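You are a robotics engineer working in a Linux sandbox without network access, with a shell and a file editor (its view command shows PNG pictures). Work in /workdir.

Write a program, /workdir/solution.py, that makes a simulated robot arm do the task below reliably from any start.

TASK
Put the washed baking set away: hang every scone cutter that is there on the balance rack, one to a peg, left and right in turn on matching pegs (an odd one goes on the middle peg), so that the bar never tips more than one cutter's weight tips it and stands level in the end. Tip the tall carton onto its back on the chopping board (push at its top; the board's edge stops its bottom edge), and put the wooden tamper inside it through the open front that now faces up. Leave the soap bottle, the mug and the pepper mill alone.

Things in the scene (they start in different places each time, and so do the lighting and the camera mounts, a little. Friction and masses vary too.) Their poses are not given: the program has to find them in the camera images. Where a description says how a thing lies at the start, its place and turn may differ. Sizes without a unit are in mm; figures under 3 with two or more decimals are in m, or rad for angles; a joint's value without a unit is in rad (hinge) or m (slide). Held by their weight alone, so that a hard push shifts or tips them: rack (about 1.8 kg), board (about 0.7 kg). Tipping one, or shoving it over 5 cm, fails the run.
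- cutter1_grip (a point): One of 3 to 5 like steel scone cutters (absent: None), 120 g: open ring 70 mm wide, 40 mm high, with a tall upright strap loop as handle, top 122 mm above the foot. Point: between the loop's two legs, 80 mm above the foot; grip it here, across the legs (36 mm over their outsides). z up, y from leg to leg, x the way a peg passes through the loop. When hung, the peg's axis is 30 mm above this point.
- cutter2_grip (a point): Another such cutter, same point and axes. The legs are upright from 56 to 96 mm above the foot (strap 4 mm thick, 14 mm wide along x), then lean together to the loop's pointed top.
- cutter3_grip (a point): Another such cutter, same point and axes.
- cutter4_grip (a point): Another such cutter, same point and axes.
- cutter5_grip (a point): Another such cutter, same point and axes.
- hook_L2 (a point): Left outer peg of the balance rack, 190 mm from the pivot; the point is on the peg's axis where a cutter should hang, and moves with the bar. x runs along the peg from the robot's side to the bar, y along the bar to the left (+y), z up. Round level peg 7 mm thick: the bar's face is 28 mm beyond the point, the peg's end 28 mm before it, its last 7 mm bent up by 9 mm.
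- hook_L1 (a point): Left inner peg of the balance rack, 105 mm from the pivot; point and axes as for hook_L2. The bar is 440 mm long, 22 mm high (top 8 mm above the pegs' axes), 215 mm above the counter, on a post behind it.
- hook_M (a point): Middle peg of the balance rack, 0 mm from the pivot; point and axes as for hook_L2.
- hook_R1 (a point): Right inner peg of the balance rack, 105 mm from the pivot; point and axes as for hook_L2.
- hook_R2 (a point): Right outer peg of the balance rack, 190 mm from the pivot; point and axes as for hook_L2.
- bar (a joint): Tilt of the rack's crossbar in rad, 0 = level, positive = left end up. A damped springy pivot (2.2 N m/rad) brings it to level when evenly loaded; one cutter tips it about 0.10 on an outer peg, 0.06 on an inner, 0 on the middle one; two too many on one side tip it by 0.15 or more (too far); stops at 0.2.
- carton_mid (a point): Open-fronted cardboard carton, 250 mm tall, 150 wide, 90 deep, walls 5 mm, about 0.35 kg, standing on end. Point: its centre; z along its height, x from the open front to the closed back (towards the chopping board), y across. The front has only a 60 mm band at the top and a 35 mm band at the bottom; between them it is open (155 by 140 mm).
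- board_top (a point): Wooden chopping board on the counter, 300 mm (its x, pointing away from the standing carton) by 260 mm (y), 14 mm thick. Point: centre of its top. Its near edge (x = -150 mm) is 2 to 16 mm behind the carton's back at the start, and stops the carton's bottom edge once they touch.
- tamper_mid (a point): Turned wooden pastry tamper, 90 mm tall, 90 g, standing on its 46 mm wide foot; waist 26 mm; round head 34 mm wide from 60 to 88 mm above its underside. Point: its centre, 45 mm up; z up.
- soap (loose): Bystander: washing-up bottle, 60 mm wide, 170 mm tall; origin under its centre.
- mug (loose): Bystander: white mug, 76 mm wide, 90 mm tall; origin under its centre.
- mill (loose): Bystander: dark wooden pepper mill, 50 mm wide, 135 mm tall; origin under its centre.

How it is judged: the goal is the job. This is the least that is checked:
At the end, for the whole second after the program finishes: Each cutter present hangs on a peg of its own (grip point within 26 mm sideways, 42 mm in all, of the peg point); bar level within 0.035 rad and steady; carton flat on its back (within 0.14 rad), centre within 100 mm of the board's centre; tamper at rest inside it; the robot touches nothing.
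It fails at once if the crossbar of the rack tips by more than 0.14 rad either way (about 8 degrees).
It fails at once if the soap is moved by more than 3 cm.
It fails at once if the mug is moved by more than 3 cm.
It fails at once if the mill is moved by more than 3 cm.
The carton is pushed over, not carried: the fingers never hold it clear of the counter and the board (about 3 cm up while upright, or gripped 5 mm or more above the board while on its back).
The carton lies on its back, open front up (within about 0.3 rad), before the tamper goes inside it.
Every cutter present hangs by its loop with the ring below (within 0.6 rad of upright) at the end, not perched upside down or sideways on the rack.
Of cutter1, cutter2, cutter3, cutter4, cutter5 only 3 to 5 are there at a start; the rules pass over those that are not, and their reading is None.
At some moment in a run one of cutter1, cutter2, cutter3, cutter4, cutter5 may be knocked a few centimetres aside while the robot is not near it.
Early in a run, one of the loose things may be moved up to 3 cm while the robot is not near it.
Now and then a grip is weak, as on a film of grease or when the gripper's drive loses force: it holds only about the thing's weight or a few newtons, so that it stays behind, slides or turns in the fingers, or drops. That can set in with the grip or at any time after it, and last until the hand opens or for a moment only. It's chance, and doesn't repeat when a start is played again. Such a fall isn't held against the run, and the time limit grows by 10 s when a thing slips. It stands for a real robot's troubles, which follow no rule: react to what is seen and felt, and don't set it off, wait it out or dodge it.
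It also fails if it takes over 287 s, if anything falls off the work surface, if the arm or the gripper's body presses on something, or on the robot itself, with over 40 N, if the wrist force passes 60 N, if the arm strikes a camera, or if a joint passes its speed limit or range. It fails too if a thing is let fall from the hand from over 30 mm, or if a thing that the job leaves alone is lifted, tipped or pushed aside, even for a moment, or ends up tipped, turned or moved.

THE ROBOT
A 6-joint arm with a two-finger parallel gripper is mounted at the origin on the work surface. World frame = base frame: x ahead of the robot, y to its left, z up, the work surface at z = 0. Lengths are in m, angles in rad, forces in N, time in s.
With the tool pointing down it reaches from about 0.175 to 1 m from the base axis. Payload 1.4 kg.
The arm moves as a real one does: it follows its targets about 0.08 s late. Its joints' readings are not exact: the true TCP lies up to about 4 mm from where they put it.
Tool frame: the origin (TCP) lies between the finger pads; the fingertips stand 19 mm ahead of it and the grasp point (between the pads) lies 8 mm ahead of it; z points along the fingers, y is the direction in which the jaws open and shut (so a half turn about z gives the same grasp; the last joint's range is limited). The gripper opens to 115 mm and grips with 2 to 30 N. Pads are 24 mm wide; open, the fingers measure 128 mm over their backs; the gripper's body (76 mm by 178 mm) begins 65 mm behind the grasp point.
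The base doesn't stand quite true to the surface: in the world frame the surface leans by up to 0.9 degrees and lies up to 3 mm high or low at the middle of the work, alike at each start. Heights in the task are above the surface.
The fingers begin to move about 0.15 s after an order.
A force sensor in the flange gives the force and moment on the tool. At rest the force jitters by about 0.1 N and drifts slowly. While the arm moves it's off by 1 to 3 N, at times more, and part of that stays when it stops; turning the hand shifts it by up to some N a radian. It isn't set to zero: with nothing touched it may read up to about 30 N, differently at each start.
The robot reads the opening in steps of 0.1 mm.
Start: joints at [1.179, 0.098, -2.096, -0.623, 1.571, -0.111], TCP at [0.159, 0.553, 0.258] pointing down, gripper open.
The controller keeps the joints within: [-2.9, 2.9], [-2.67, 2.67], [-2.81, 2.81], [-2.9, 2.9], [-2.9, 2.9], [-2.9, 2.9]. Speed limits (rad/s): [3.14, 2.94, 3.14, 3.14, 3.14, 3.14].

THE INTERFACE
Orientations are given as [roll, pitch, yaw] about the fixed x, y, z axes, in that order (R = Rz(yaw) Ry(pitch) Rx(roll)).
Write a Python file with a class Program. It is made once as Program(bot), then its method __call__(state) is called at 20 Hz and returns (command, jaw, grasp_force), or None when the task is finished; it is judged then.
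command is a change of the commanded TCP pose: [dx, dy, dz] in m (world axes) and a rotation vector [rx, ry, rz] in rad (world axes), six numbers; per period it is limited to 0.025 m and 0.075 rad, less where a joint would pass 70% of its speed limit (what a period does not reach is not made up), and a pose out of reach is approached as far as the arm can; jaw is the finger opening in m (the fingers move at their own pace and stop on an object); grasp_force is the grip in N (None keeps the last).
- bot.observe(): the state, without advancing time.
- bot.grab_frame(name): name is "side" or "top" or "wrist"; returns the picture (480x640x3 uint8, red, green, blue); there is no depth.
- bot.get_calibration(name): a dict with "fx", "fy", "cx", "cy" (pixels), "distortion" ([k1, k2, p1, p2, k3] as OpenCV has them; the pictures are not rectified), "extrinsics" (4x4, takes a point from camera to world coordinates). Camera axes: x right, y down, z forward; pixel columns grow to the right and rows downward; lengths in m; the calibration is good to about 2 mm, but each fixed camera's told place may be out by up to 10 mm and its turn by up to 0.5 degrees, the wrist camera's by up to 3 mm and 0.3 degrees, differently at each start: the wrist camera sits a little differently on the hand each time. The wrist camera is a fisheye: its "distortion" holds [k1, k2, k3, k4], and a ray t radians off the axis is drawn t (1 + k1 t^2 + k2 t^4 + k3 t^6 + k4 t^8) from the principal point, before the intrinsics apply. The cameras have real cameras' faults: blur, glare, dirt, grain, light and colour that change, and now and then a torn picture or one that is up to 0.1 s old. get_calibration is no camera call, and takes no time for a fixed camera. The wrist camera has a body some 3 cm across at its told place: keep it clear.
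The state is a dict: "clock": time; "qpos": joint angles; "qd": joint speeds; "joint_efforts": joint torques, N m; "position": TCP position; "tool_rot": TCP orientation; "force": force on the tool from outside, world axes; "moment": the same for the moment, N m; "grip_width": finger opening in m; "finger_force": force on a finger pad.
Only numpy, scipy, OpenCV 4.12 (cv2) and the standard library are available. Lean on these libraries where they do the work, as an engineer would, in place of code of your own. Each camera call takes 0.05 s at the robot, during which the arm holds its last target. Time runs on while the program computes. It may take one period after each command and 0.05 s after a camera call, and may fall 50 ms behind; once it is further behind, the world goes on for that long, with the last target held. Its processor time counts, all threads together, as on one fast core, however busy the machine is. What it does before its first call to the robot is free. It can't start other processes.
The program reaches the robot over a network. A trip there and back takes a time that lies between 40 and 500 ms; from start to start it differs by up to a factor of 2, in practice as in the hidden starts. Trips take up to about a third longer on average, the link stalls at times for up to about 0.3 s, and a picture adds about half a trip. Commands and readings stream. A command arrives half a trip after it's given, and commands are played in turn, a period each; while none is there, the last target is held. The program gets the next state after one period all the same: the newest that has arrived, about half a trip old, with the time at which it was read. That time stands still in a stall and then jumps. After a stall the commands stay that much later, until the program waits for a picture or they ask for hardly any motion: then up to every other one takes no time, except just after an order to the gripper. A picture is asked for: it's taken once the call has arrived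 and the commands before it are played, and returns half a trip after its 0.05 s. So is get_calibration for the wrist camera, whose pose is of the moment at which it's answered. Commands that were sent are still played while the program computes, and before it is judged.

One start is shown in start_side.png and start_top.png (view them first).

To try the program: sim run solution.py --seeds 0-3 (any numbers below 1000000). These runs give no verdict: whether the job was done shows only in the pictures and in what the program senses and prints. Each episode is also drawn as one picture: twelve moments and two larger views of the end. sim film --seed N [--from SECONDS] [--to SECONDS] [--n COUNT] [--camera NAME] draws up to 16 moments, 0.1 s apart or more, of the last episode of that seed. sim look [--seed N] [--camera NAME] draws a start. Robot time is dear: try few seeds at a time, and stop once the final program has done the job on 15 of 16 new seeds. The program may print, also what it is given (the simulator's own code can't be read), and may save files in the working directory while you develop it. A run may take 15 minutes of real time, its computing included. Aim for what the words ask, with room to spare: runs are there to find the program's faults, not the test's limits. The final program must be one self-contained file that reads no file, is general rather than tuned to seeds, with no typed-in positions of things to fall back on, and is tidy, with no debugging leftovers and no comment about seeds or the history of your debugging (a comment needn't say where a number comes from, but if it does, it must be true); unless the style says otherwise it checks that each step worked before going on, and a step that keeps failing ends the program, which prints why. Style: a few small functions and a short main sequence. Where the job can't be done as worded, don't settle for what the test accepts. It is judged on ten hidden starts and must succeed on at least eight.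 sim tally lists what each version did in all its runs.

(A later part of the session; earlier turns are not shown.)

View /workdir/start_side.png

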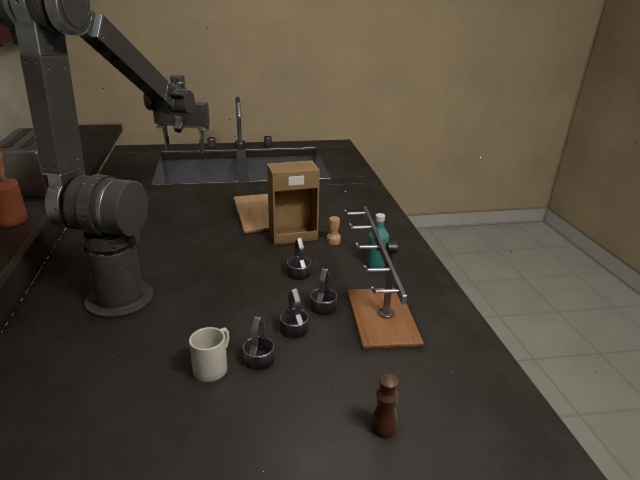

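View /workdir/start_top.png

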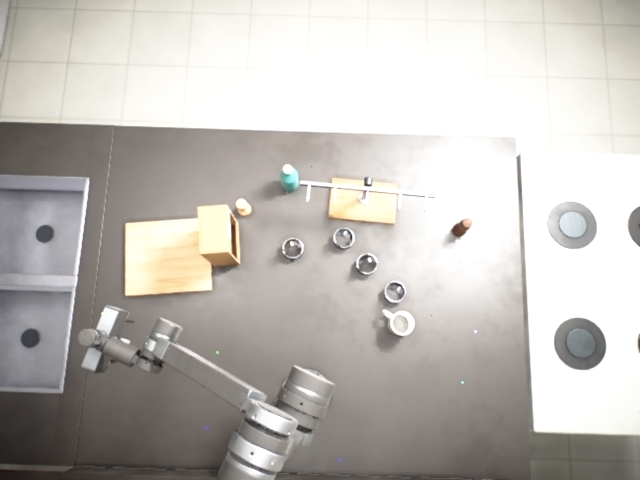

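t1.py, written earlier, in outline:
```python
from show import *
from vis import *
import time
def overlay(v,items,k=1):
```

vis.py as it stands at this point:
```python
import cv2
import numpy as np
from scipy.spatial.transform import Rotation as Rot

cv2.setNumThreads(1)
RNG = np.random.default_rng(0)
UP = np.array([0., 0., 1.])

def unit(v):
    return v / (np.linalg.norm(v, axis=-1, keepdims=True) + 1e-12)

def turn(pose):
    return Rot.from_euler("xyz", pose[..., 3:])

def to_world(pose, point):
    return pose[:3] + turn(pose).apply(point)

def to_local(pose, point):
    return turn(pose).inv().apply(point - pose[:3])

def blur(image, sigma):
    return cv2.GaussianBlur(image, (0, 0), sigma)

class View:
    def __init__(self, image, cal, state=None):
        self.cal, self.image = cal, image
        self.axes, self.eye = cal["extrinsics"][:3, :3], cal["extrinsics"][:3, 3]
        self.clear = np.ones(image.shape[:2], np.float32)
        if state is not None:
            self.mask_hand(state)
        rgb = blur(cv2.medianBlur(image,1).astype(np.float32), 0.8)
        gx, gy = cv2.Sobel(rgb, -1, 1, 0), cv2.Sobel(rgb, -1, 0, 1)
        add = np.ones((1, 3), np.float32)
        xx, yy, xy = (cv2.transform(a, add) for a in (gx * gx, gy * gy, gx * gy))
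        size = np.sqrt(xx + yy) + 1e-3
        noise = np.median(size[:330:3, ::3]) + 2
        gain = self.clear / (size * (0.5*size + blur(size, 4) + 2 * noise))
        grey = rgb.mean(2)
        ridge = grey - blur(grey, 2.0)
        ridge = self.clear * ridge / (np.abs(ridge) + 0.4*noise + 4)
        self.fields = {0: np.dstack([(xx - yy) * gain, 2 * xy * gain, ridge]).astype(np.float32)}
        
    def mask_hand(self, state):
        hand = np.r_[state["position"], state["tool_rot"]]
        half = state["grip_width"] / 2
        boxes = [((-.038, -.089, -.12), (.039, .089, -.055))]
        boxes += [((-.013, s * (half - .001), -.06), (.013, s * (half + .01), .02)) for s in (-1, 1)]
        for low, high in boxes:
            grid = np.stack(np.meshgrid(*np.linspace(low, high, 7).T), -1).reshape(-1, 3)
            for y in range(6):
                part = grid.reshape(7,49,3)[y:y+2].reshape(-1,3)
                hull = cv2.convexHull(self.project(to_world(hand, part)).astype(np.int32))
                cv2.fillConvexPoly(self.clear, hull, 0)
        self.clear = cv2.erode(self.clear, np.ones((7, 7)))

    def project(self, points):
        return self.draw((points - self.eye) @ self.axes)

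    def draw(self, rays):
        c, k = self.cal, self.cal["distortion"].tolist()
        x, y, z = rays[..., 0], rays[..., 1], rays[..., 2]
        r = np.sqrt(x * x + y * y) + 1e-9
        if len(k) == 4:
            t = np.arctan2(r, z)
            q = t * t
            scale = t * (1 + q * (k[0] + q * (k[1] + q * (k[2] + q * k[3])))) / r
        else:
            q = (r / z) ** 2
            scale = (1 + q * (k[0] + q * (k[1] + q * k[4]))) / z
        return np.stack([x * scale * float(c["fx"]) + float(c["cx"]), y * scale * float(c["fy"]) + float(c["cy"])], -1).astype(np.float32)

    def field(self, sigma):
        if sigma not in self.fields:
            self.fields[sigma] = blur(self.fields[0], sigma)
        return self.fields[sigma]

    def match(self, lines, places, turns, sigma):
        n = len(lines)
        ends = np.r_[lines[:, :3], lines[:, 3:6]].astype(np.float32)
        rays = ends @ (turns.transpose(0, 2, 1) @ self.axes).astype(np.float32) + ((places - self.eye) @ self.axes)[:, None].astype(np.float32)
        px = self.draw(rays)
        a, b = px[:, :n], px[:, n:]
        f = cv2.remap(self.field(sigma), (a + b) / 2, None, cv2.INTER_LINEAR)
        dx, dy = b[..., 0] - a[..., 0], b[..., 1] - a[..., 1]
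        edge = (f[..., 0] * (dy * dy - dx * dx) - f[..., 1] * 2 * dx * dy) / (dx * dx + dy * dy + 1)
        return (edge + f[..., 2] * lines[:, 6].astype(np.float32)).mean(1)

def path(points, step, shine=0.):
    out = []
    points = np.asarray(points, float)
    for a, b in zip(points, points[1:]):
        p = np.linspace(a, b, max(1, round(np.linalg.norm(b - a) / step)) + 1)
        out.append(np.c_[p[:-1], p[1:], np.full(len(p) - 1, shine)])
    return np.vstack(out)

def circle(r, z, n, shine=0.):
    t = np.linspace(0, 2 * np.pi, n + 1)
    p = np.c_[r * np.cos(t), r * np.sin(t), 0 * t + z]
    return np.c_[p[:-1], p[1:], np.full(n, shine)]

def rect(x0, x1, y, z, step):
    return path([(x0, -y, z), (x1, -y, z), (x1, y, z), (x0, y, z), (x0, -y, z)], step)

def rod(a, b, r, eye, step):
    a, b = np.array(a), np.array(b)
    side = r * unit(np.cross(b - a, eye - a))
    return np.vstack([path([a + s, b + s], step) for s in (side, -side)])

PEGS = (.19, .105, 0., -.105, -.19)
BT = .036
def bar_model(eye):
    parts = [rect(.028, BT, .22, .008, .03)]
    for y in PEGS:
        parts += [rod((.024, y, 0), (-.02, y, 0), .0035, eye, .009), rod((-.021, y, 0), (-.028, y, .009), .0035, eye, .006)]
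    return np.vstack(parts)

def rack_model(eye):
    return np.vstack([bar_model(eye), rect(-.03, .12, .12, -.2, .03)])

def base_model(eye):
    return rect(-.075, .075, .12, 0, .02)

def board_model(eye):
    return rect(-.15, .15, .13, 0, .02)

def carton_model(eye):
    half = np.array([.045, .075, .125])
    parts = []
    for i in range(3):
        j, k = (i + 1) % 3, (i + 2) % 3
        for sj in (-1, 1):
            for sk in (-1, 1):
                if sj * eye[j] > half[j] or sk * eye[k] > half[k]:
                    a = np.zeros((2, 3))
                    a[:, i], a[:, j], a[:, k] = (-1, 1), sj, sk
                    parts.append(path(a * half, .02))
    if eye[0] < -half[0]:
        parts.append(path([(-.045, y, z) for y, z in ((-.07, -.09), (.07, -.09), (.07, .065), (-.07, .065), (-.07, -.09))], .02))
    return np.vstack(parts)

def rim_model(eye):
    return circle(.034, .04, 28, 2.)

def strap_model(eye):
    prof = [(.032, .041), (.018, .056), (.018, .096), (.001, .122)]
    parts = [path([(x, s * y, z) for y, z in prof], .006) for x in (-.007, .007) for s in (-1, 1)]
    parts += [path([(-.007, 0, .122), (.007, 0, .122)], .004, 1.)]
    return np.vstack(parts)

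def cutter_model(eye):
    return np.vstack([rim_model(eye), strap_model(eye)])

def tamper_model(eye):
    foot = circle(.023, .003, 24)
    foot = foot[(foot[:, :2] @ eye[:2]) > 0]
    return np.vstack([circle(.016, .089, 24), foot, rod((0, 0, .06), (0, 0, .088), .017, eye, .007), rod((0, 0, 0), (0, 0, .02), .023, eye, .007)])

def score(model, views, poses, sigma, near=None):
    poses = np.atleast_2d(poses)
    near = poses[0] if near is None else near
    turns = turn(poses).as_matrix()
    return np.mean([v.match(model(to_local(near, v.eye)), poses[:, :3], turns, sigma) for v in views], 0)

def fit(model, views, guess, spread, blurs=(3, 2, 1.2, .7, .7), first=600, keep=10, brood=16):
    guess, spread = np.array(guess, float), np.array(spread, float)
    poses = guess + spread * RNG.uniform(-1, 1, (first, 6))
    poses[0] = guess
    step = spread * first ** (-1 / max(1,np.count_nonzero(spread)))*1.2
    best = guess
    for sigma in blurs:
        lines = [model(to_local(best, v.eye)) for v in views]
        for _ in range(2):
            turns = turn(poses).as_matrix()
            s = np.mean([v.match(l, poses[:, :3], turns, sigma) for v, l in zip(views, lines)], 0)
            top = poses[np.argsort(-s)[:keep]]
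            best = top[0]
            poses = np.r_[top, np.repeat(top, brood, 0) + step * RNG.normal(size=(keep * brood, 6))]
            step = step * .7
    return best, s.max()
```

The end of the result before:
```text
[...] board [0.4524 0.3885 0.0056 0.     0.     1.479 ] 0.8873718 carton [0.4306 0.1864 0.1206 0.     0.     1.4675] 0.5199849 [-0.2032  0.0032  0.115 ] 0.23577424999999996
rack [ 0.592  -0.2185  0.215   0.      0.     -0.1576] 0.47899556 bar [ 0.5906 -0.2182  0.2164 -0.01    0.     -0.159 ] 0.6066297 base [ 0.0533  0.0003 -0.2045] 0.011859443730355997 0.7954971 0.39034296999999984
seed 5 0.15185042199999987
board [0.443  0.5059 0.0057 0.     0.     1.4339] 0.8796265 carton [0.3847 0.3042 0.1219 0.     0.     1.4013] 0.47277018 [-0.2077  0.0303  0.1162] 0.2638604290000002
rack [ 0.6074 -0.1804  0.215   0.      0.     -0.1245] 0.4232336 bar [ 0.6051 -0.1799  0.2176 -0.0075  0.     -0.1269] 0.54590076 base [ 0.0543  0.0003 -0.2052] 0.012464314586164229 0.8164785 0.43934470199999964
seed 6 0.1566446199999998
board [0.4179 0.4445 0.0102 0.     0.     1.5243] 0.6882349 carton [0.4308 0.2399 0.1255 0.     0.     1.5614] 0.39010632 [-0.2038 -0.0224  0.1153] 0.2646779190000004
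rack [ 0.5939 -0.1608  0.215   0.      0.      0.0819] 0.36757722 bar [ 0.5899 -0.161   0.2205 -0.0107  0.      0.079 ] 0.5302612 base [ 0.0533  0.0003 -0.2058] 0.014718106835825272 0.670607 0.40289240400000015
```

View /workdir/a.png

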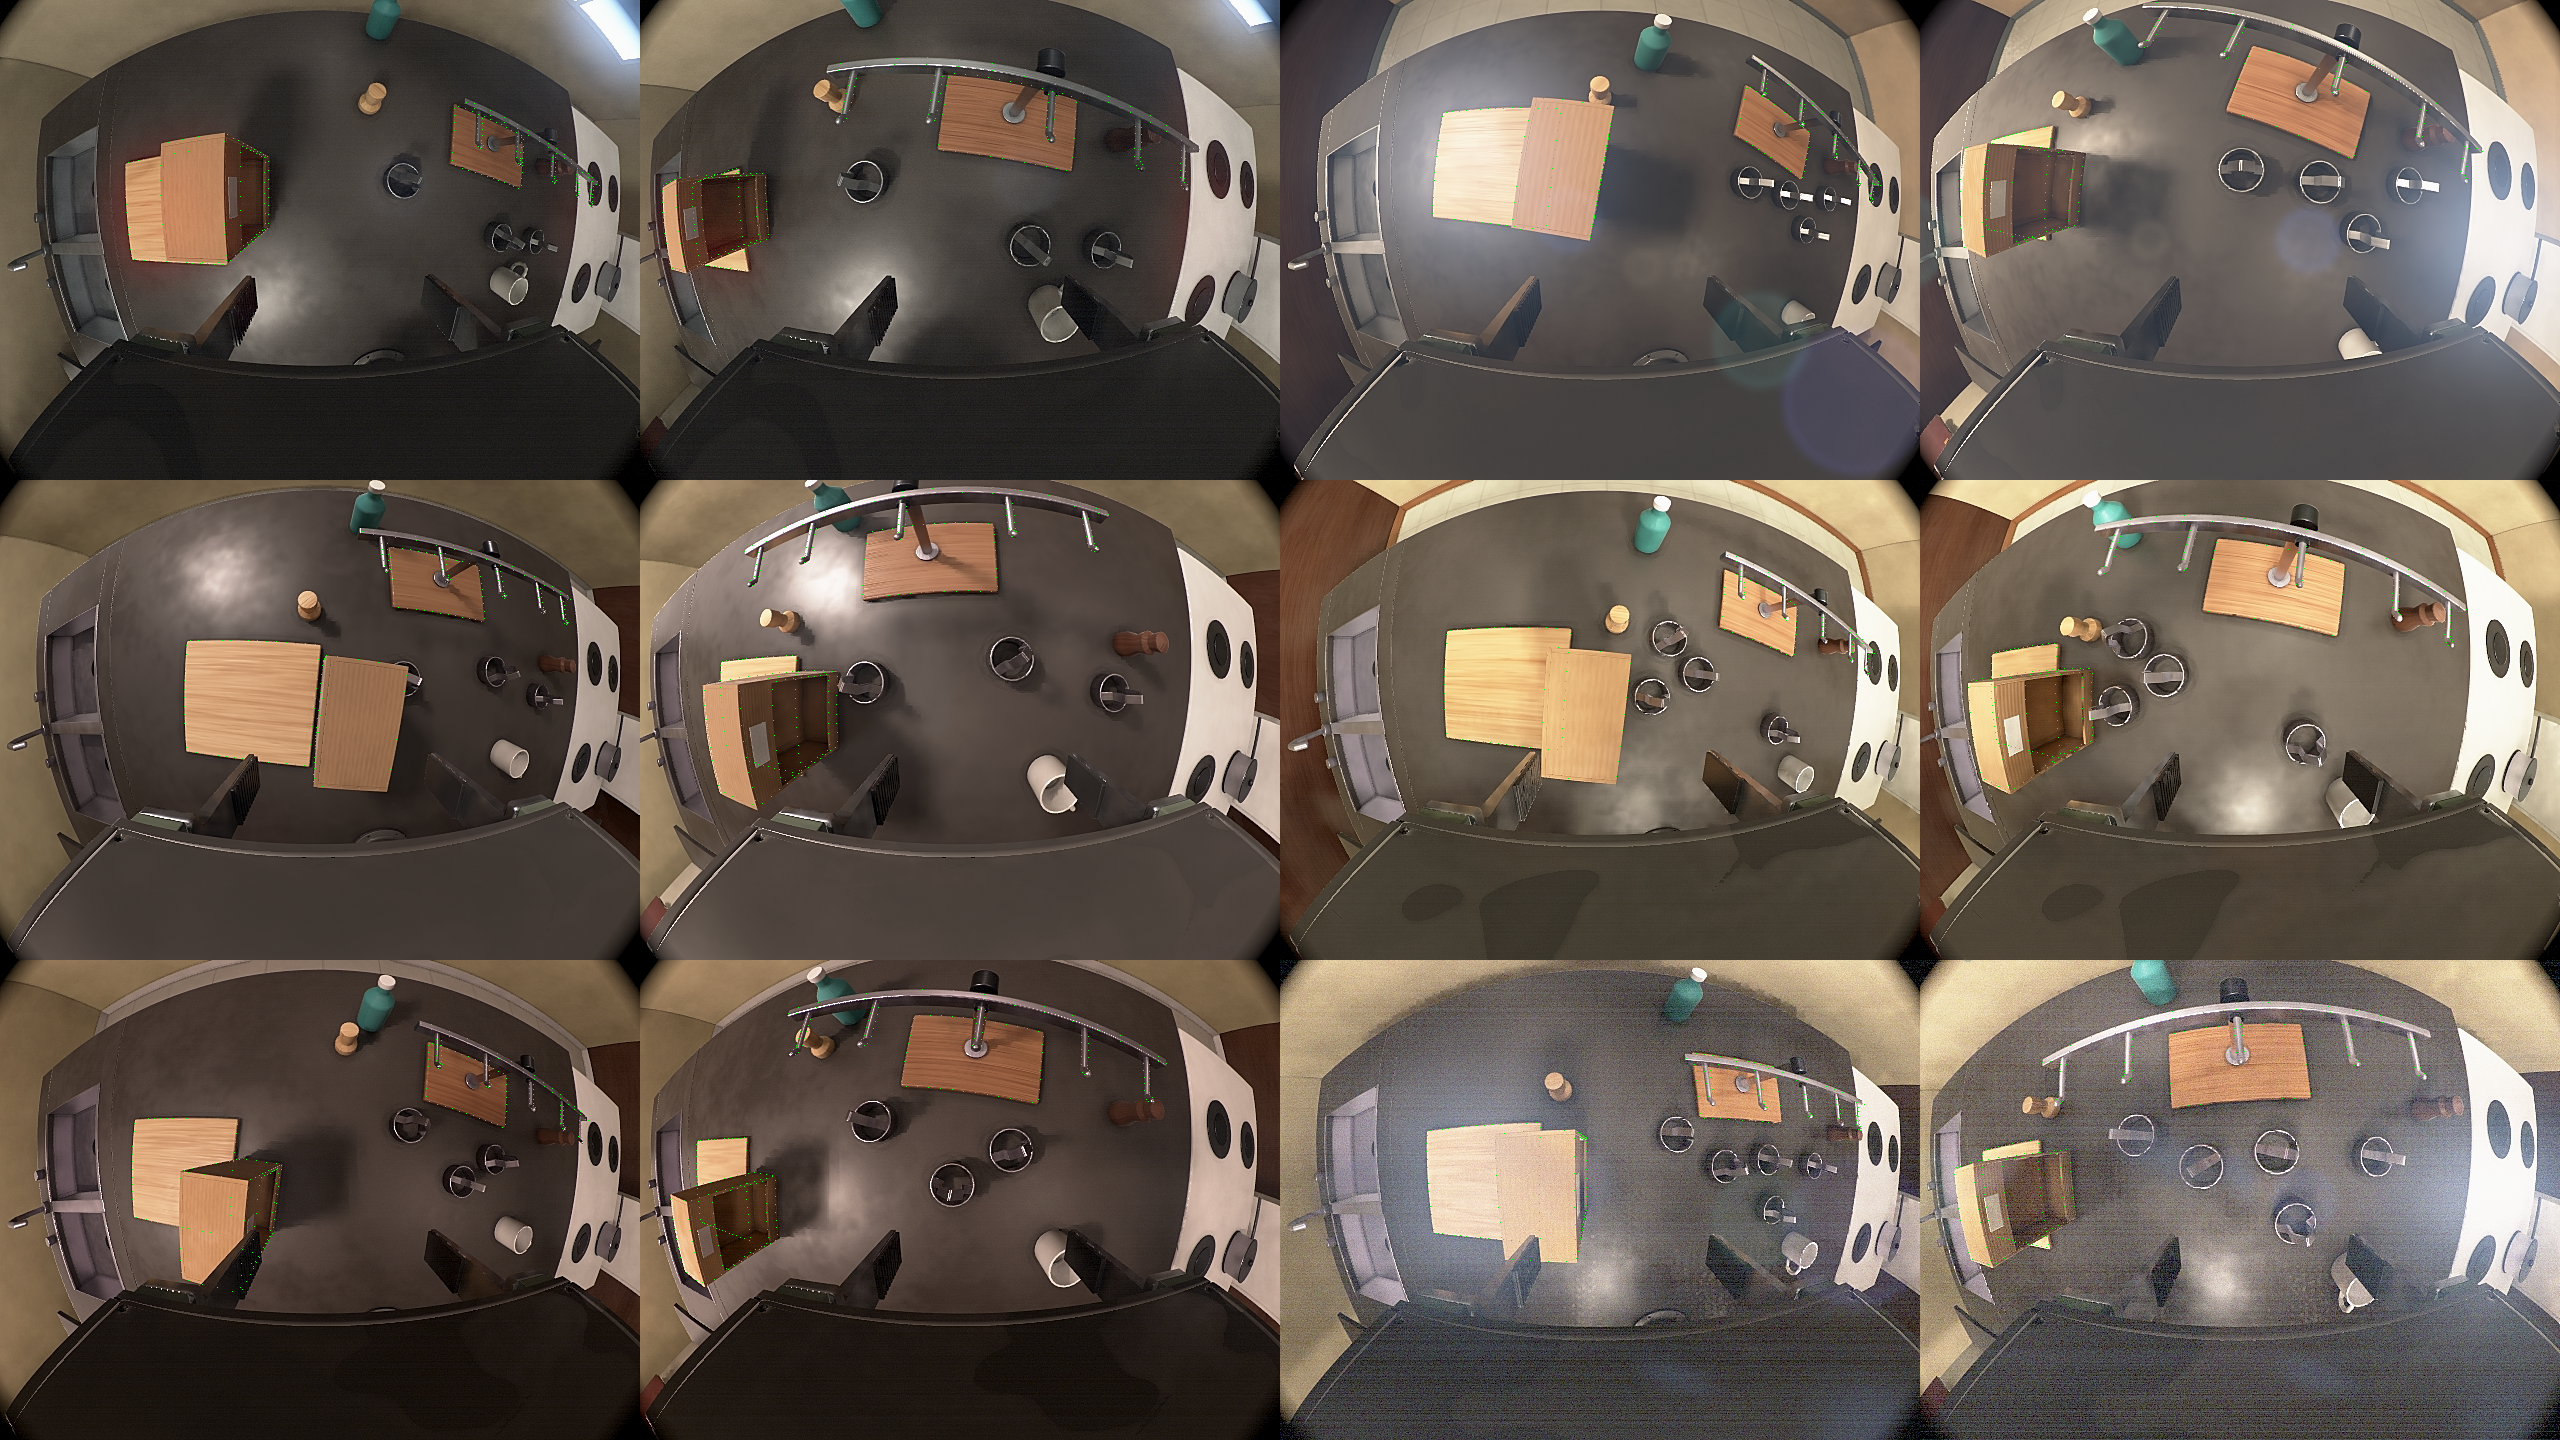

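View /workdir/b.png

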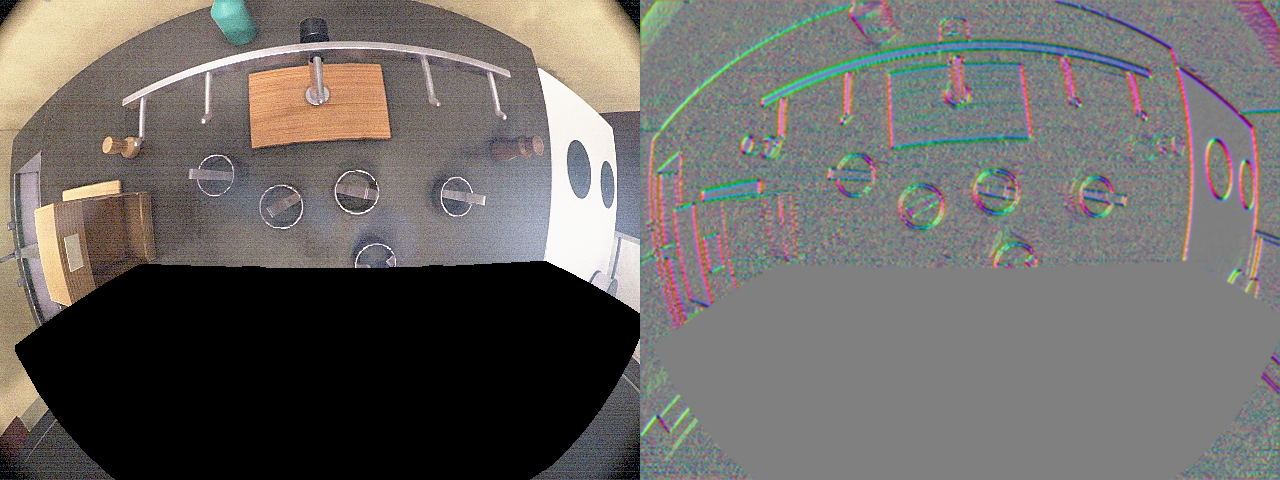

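```bash
cd /workdir; python3 - <<'EOF'
s=open('vis.py').read()
a=s.index('        boxes = [((-.038');b=s.index('    def project')
s=s[:a]+'''        cv2.fillPoly(self.clear, [np.array([(0, 440), (130, 320), (200, 345), (320, 360), (480, 340), (540, 312), (640, 400), (640, 480), (0, 480)])], 0)
        for s in (-1, 1):
            corners = np.stack(np.meshgrid((-.012, .012), (s * half, s * (half + .007)), (-.06, .019)), -1).reshape(-1, 3)
            cv2.fillConvexPoly(self.clear, cv2.convexHull(self.project(to_world(hand, corners)).astype(np.int32)), 0)
        self.clear = cv2.erode(self.clear, np.ones((7, 7)))

'''+s[b:]
s=s.replace("rect(-.03, .12, .12, -.2, .03)","rect(-.021, .129, .12, -.205, .03)")
open('vis.py','w').write(s)
EOF
cat > t2.py <<'EOF'
from t1 import *
from scipy.ndimage import maximum_filter
X,Y=np.meshgrid(np.arange(.85,.2,-.004),np.arange(.45,-.62,-.004),indexing='ij')
def heat(model,W,sig):
    P=np.c_[X.ravel(),Y.ravel(),0*X.ravel()]
    S=[];N=[]
    for v in W:
        L=model(v.eye-P.mean(0))
        s=np.concatenate([v.match(L,p,np.eye(3)[None],sig) for p in np.array_split(P,4)])
        S.append(s.reshape(X.shape))
        w=cv2.remap(v.clear,v.project(np.dstack([X,Y,X*0+.04])),None,0)*unit(v.eye-np.dstack([X,Y,X*0]))[...,2]**2
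        N.append(w)
    S=np.array(S);N=np.array(N)
    return (S*N).sum(0)/(N.sum(0)+.3)
def peaks(H,n):
    i=np.argwhere(H==maximum_filter(H,15)); v=H[tuple(i.T)];o=np.argsort(-v)[:n]
    return [(X[tuple(i[k])],Y[tuple(i[k])],v[k]) for k in o]
def colour(W,z,f):
    out=[]
    for v in W:
        im=blur(v.image.astype(np.float32),1)
        m=f(im); m[v.clear==0]=np.nan
        out.append(cv2.remap(m,v.project(np.dstack([X,Y,X*0+z])),None,1,borderValue=np.nan))
    return np.array(out)
if __name__=='__main__':
  out=[];o2=[]
  for s in ids:
    V=views(s);W=V[4:];t=time.process_time()
    H=heat(rim_model,W[1:],1.0); pk=peaks(H,7)
    print('seed',s,time.process_time()-t,np.array(pk)[:,2])
    it=[]
    for x,y,h in pk[:5]:
        if h<.5*pk[0][2]: continue
        Wn=sorted(W,key=lambda v:np.linalg.norm(v.eye[:2]-[x,y]))[:4]
        c,sc=fit(rim_model,Wn,[x,y,0,0,0,0],[.005,.005,.008,0,0,0],blurs=(1,.7,.7),first=200)
        P=np.tile(c,(90,1));P[:,5]=np.arange(-45,45)*np.pi/90
        ss=score(strap_model,Wn,P,.7); c=P[ss.argmax()]
        far=np.abs((P[:,5]-c[5]+np.pi/2)%np.pi-np.pi/2)>.4
        print('  ',c,sc,ss.max(),ss[far].max(),'single',np.array([P[score(strap_model,[v],P,.7).argmax(),5] for v in Wn]))
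        it.append((cutter_model,c))
    o2.append(overlay(W[3],it,3)[350:950,300:1700])
    wood=lambda im:np.log((im[...,0]+10)/(im[...,2]+10))*np.sqrt(im[...,0]/255)
    C=np.nanpercentile(np.concatenate([colour(W,z,wood) for z in (.02,.075)]),25,axis=0)
    teal=lambda im:np.log((im[...,1]+10)/(im[...,0]+10))
    T=np.nanpercentile(colour(W+V[:1],.07,teal),50,axis=0)
    out+=[np.clip(np.nan_to_num(a)*255,0,255).astype(np.uint8)[...,None].repeat(3,2) for a in (H,C*1.5,T)]
  mont([cv2.resize(o,None,fx=2,fy=2) for o in out],3,'a.png');mont(o2,2,'b.png')
EOF
OMP_NUM_THREADS=1 python3 -W ignore t2.py
```

View /workdir/a.png

View /workdir/b.png

```text
seed 1 0.41432650000000004 [0.876  0.7496 0.6244 0.2727 0.2221 0.1928 0.1911]
   [ 0.503  -0.0006 -0.0013  0.      0.     -0.4538] 1.2468364 0.195532 0.05279381 single [-0.4538 -0.4538 -0.4887 -0.4538]
   [ 0.3924 -0.2809  0.0018  0.      0.     -0.6283] 1.1992745 0.26343915 0.08383517 single [-0.5934 -0.6283 -0.6632 -0.6632]
   [ 0.3849 -0.4371  0.0029  0.      0.     -0.1396] 0.85432905 0.22548035 0.08538514 single [-0.0698 -0.1047  0.8378 -0.1745]
seed 2 0.3181052179999999 [0.8532 0.829  0.7017 0.6229 0.277  0.2662 0.232 ]
   [ 0.5002 -0.294   0.0019  0.      0.      0.    ] 1.4481673 0.35892957 0.085492596 single [-0.0349  0.      0.      0.    ]
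   [ 0.5154 -0.1644  0.      0.      0.     -0.0349] 1.4657077 0.28039086 0.039657272 single [ 0.      0.     -0.1047 -0.0698]
   [ 0.4159 -0.3823  0.0026  0.      0.      0.0349] 0.9977268 0.24596958 0.08797842 single [ 0.0698  0.0349  1.4312 -0.0349]
   [ 0.5113 -0.4808  0.0056  0.      0.     -0.0698] 1.102779 0.33531645 0.11744249 single [ 0.     -0.0349 -0.1396 -0.0698]
seed 3 0.3500030159999996 [0.9547 0.7646 0.6631 0.3604 0.3106 0.2731 0.2633]
   [ 0.5028 -0.2453  0.0025  0.      0.      0.6981] 1.4113626 0.2089709 0.058348153 single [0.6981 0.6981 0.6981 0.6632]
   [ 0.4679 -0.0017 -0.      0.      0.     -0.4538] 1.1509299 0.19241656 0.08131601 single [-0.4538 -0.4538 -0.5236 -0.384 ]
   [ 0.4562 -0.4472  0.0031  0.      0.      0.2443] 1.222468 0.2924429 0.11787446 single [0.2793 0.2094 0.2094 0.1396]
seed 4 0.3455483770000001 [0.8259 0.671  0.6106 0.5568 0.2955 0.2915 0.2768]
   [ 0.4779 -0.0359 -0.005   0.      0.     -0.1047] 1.2662477 0.22297722 0.050201353 single [-0.1047 -0.1047 -0.1396 -0.1047]
   [ 0.5466  0.0291 -0.0048  0.      0.      0.5934] 1.1366738 0.17303751 0.08242367 single [0.6632 0.5236 0.5236 0.6283]
   [ 0.4281  0.0621 -0.0056  0.      0.     -0.0698] 1.1041274 0.25936264 0.069753766 single [-0.0349 -0.0698 -0.0698 -0.0698]
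   [ 0.3599 -0.2762 -0.0008  0.      0.      0.2094] 1.0497103 0.23354435 0.10205118 single [0.2094 0.2094 0.2793 0.2094]
seed 5 0.3704502079999994 [0.9711 0.775  0.7007 0.2906 0.271  0.2411 0.2385]
   [ 0.4262 -0.1498 -0.0012  0.      0.     -0.2443] 1.3221486 0.2090482 0.05196066 single [-0.2094 -0.2443 -0.2094 -0.2793]
   [ 0.5364 -0.0139 -0.0028  0.      0.     -0.4189] 1.2611328 0.21617188 0.07032929 single [-0.384  -0.384  -0.4189 -0.4189]
   [ 0.4842 -0.2448 -0.0005  0.      0.      0.4189] 1.3237088 0.2424039 0.05460859 single [0.4189 0.4189 0.4189 0.384 ]
seed 6 0.3404462489999993 [0.7369 0.7314 0.713  0.6259 0.587  0.2382 0.2265]
   [ 0.4825 -0.4033  0.0049  0.      0.     -0.1396] 1.0563885 0.21808779 0.060814828 single [-0.0698 -0.1047 -0.1396 -0.1745]
   [ 0.5154  0.0142 -0.0002  0.      0.     -0.1745] 0.9724446 0.21124394 0.05093544 single [-0.1396 -0.2094 -0.1745 -0.2094]
   [ 0.4806 -0.2209  0.0023  0.      0.     -0.2094] 1.0856125 0.18649578 0.03599613 single [-0.1396 -0.2094 -0.2094 -0.2094]
   [ 0.4564 -0.1002  0.0015  0.      0.      0.5236] 1.0796282 0.14146076 0.04511835 single [0.5585 0.4887 0.5585 0.4189]
   [ 0.3614 -0.2571  0.0021  0.      0.      0.1745] 0.87349665 0.2000016 0.0616856 single [0.2443 0.1745 0.1745 0.1396]
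```

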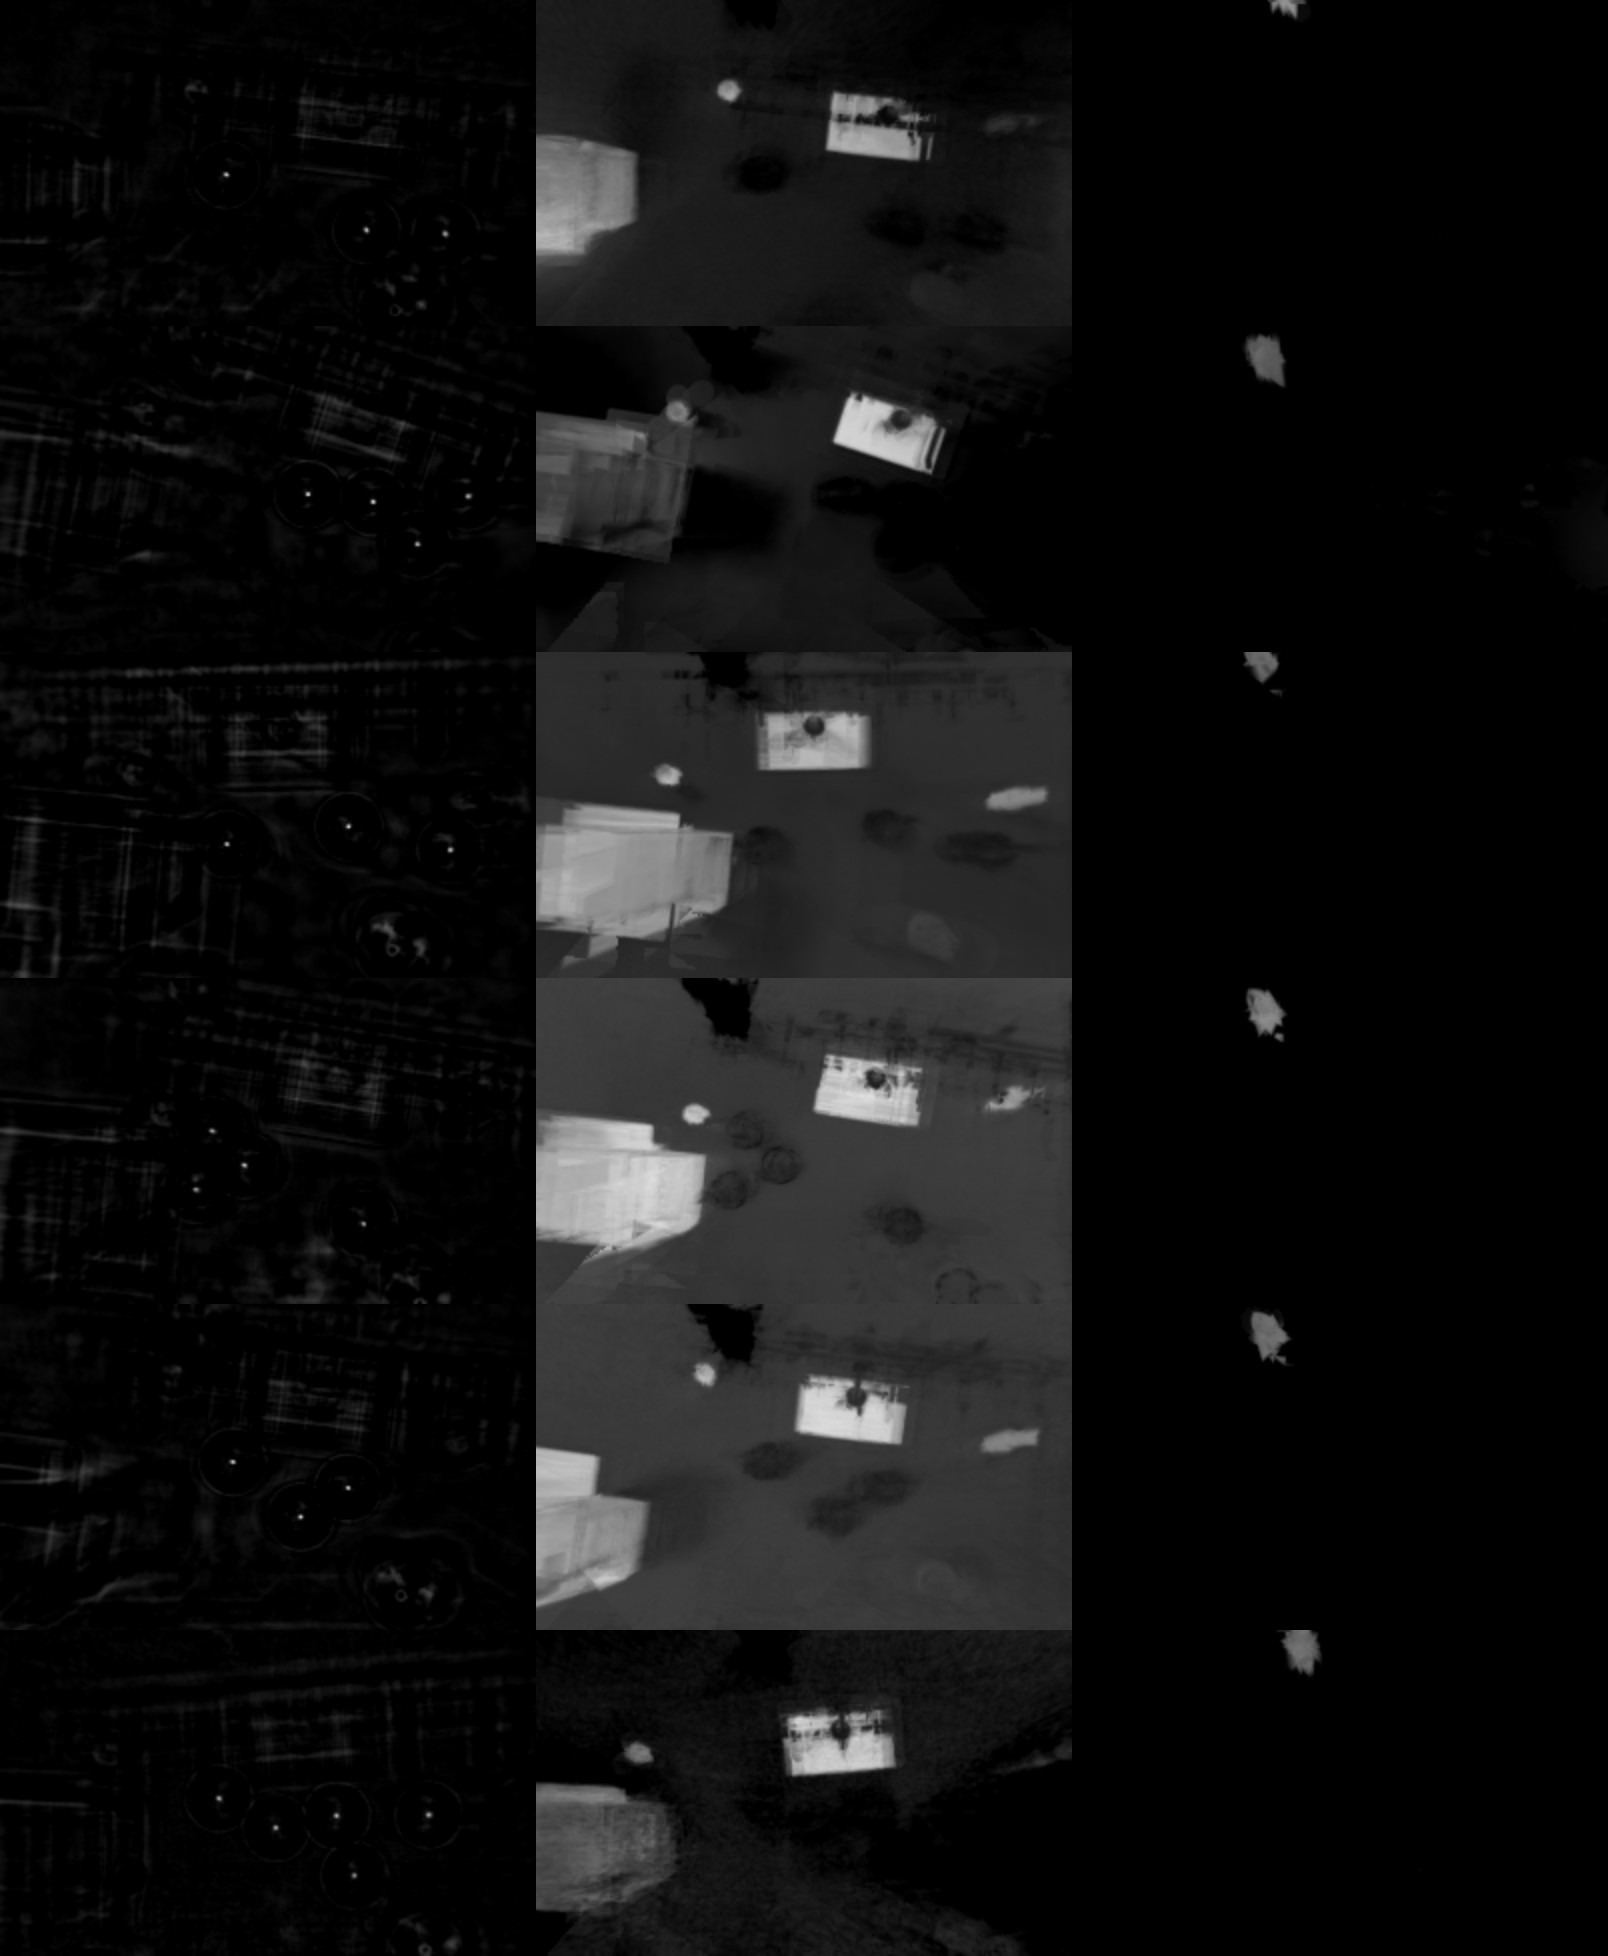

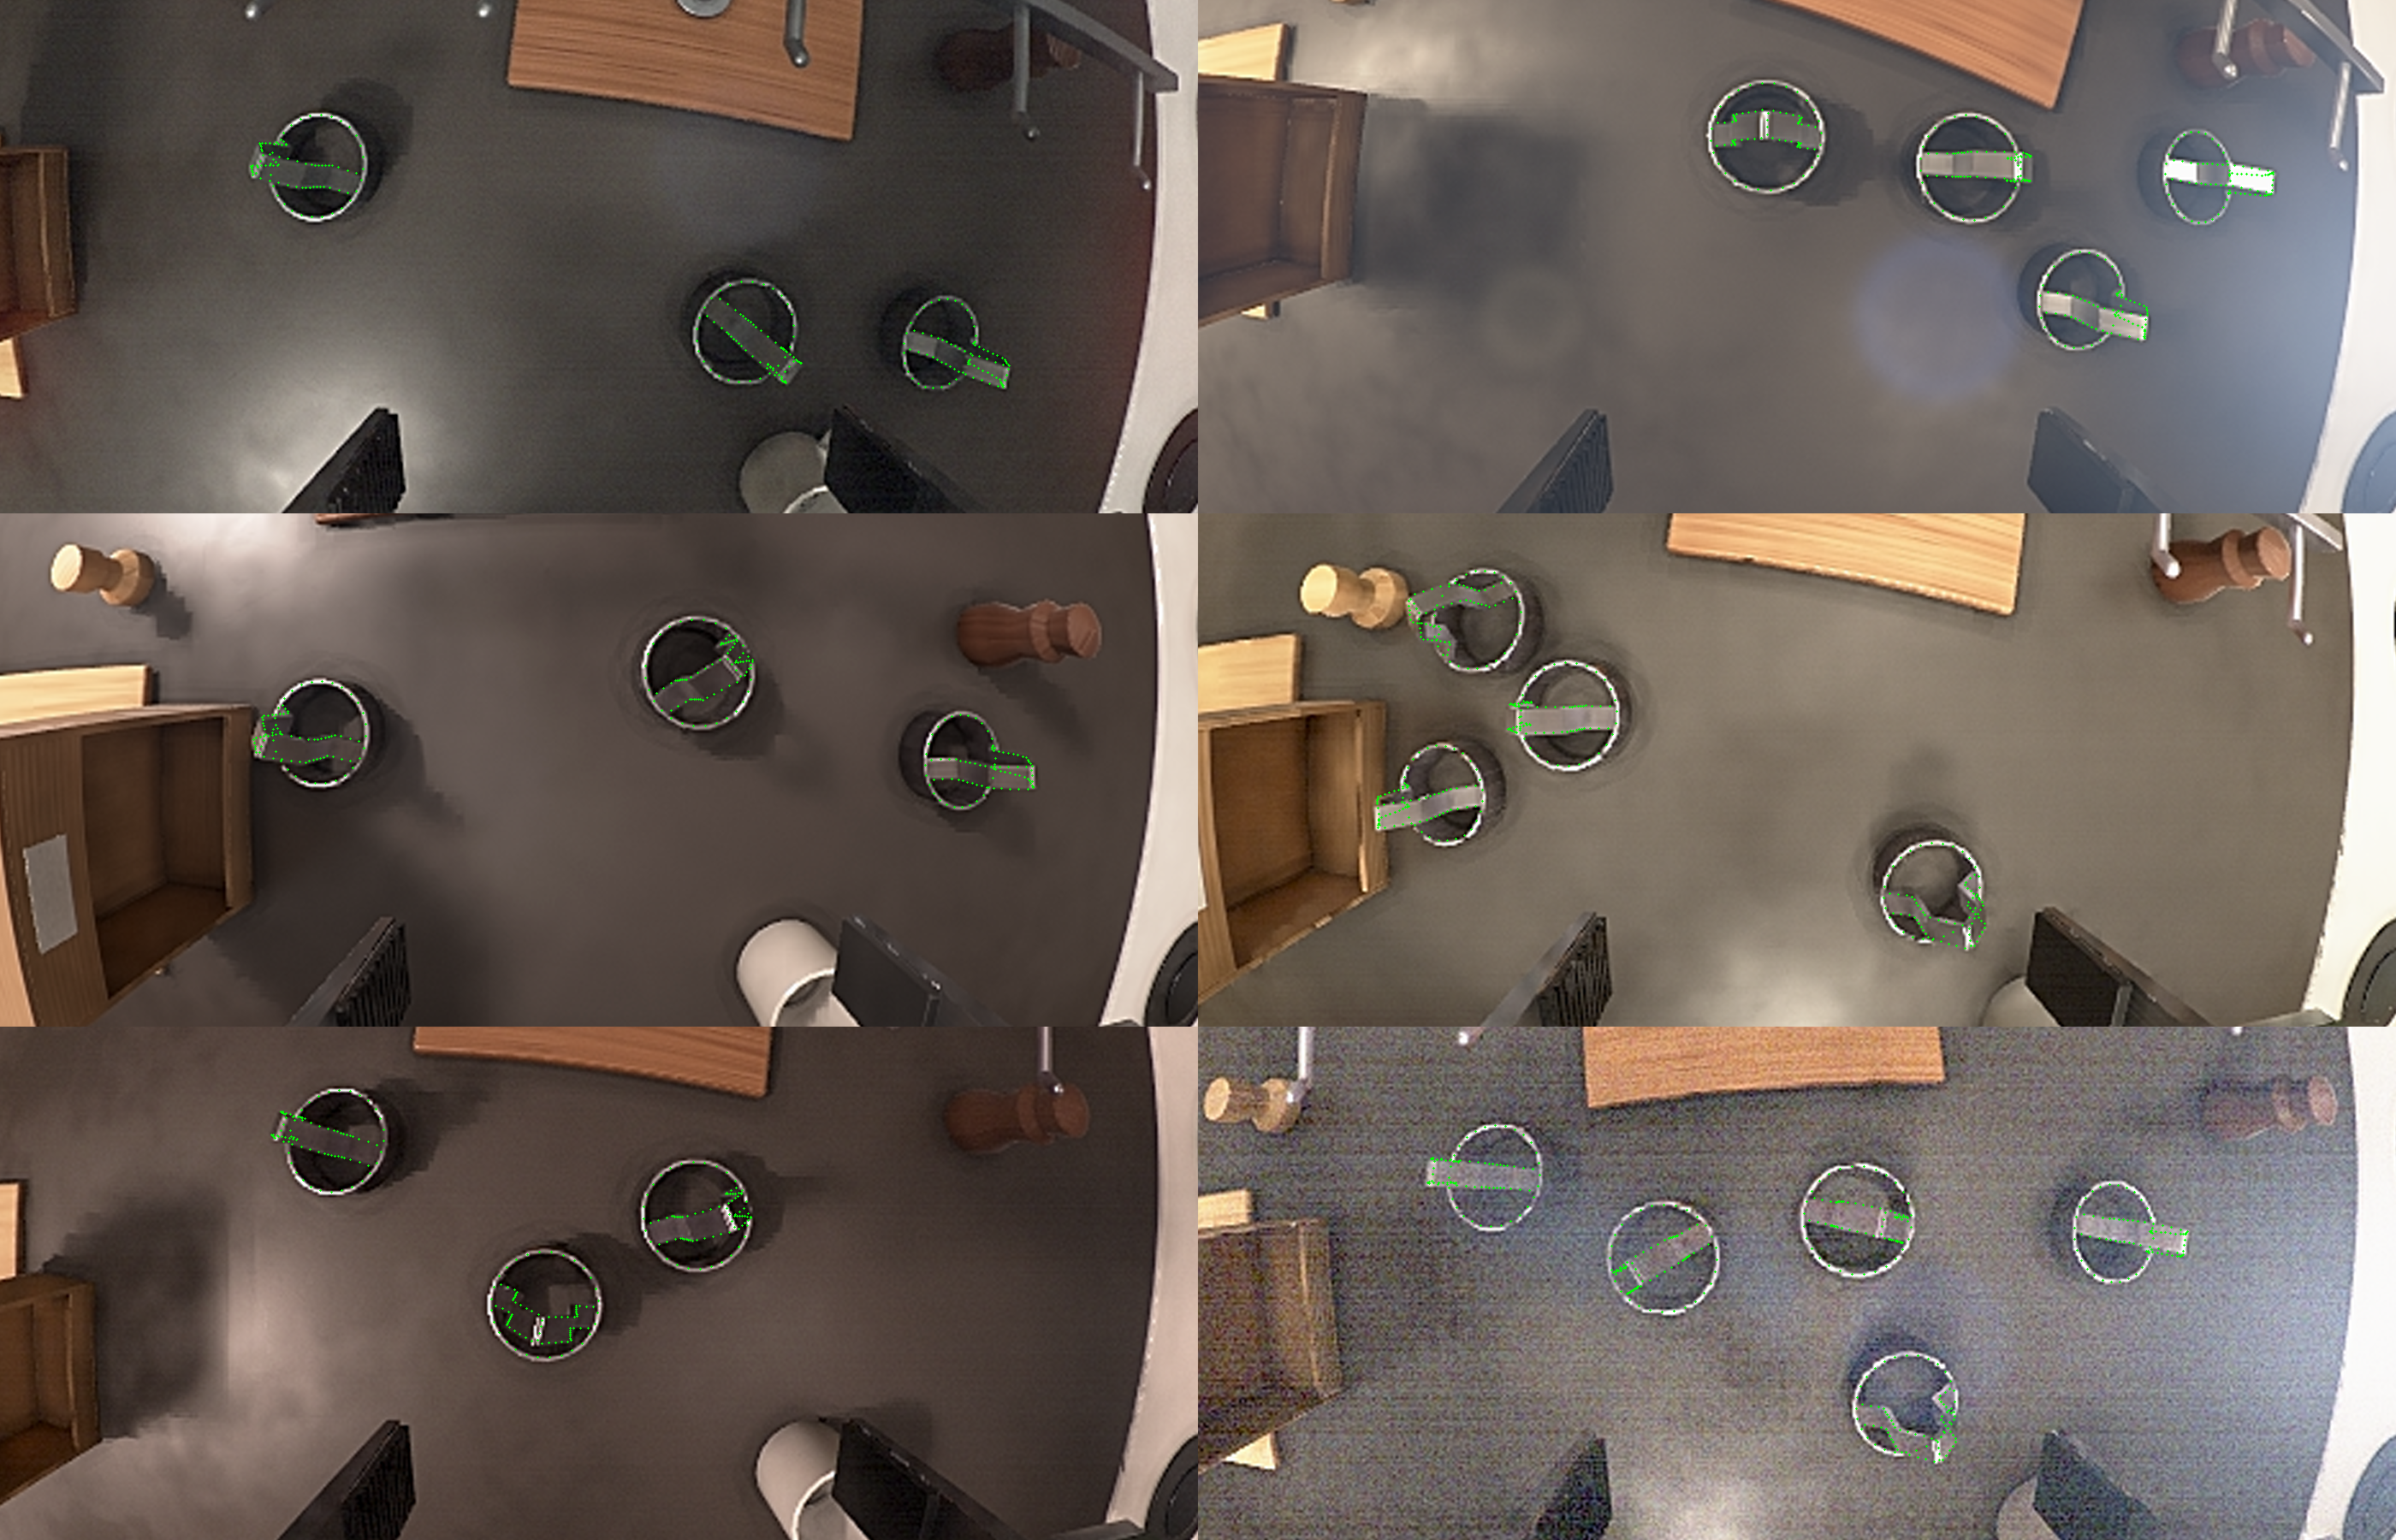

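```bash
cd /workdir; sim film --seed 5 --from 9.8 --to 9.9 --n 1 --camera side;  sim film --seed 5 --from 9.8 --to 9.9 --n 1; sim film --seed 5 --from 9.8 --to 9.9 --n 1 --camera xx; ls -t pics | head -3
```

View /workdir/pics/film_7_5.png

```text
picture: /workdir/pics/part_0_5.png
picture: /workdir/pics/part_1_5.png
part_1_5.png
part_0_5.png
film_7_6.png
refused: cameras: side, top, wrist
```

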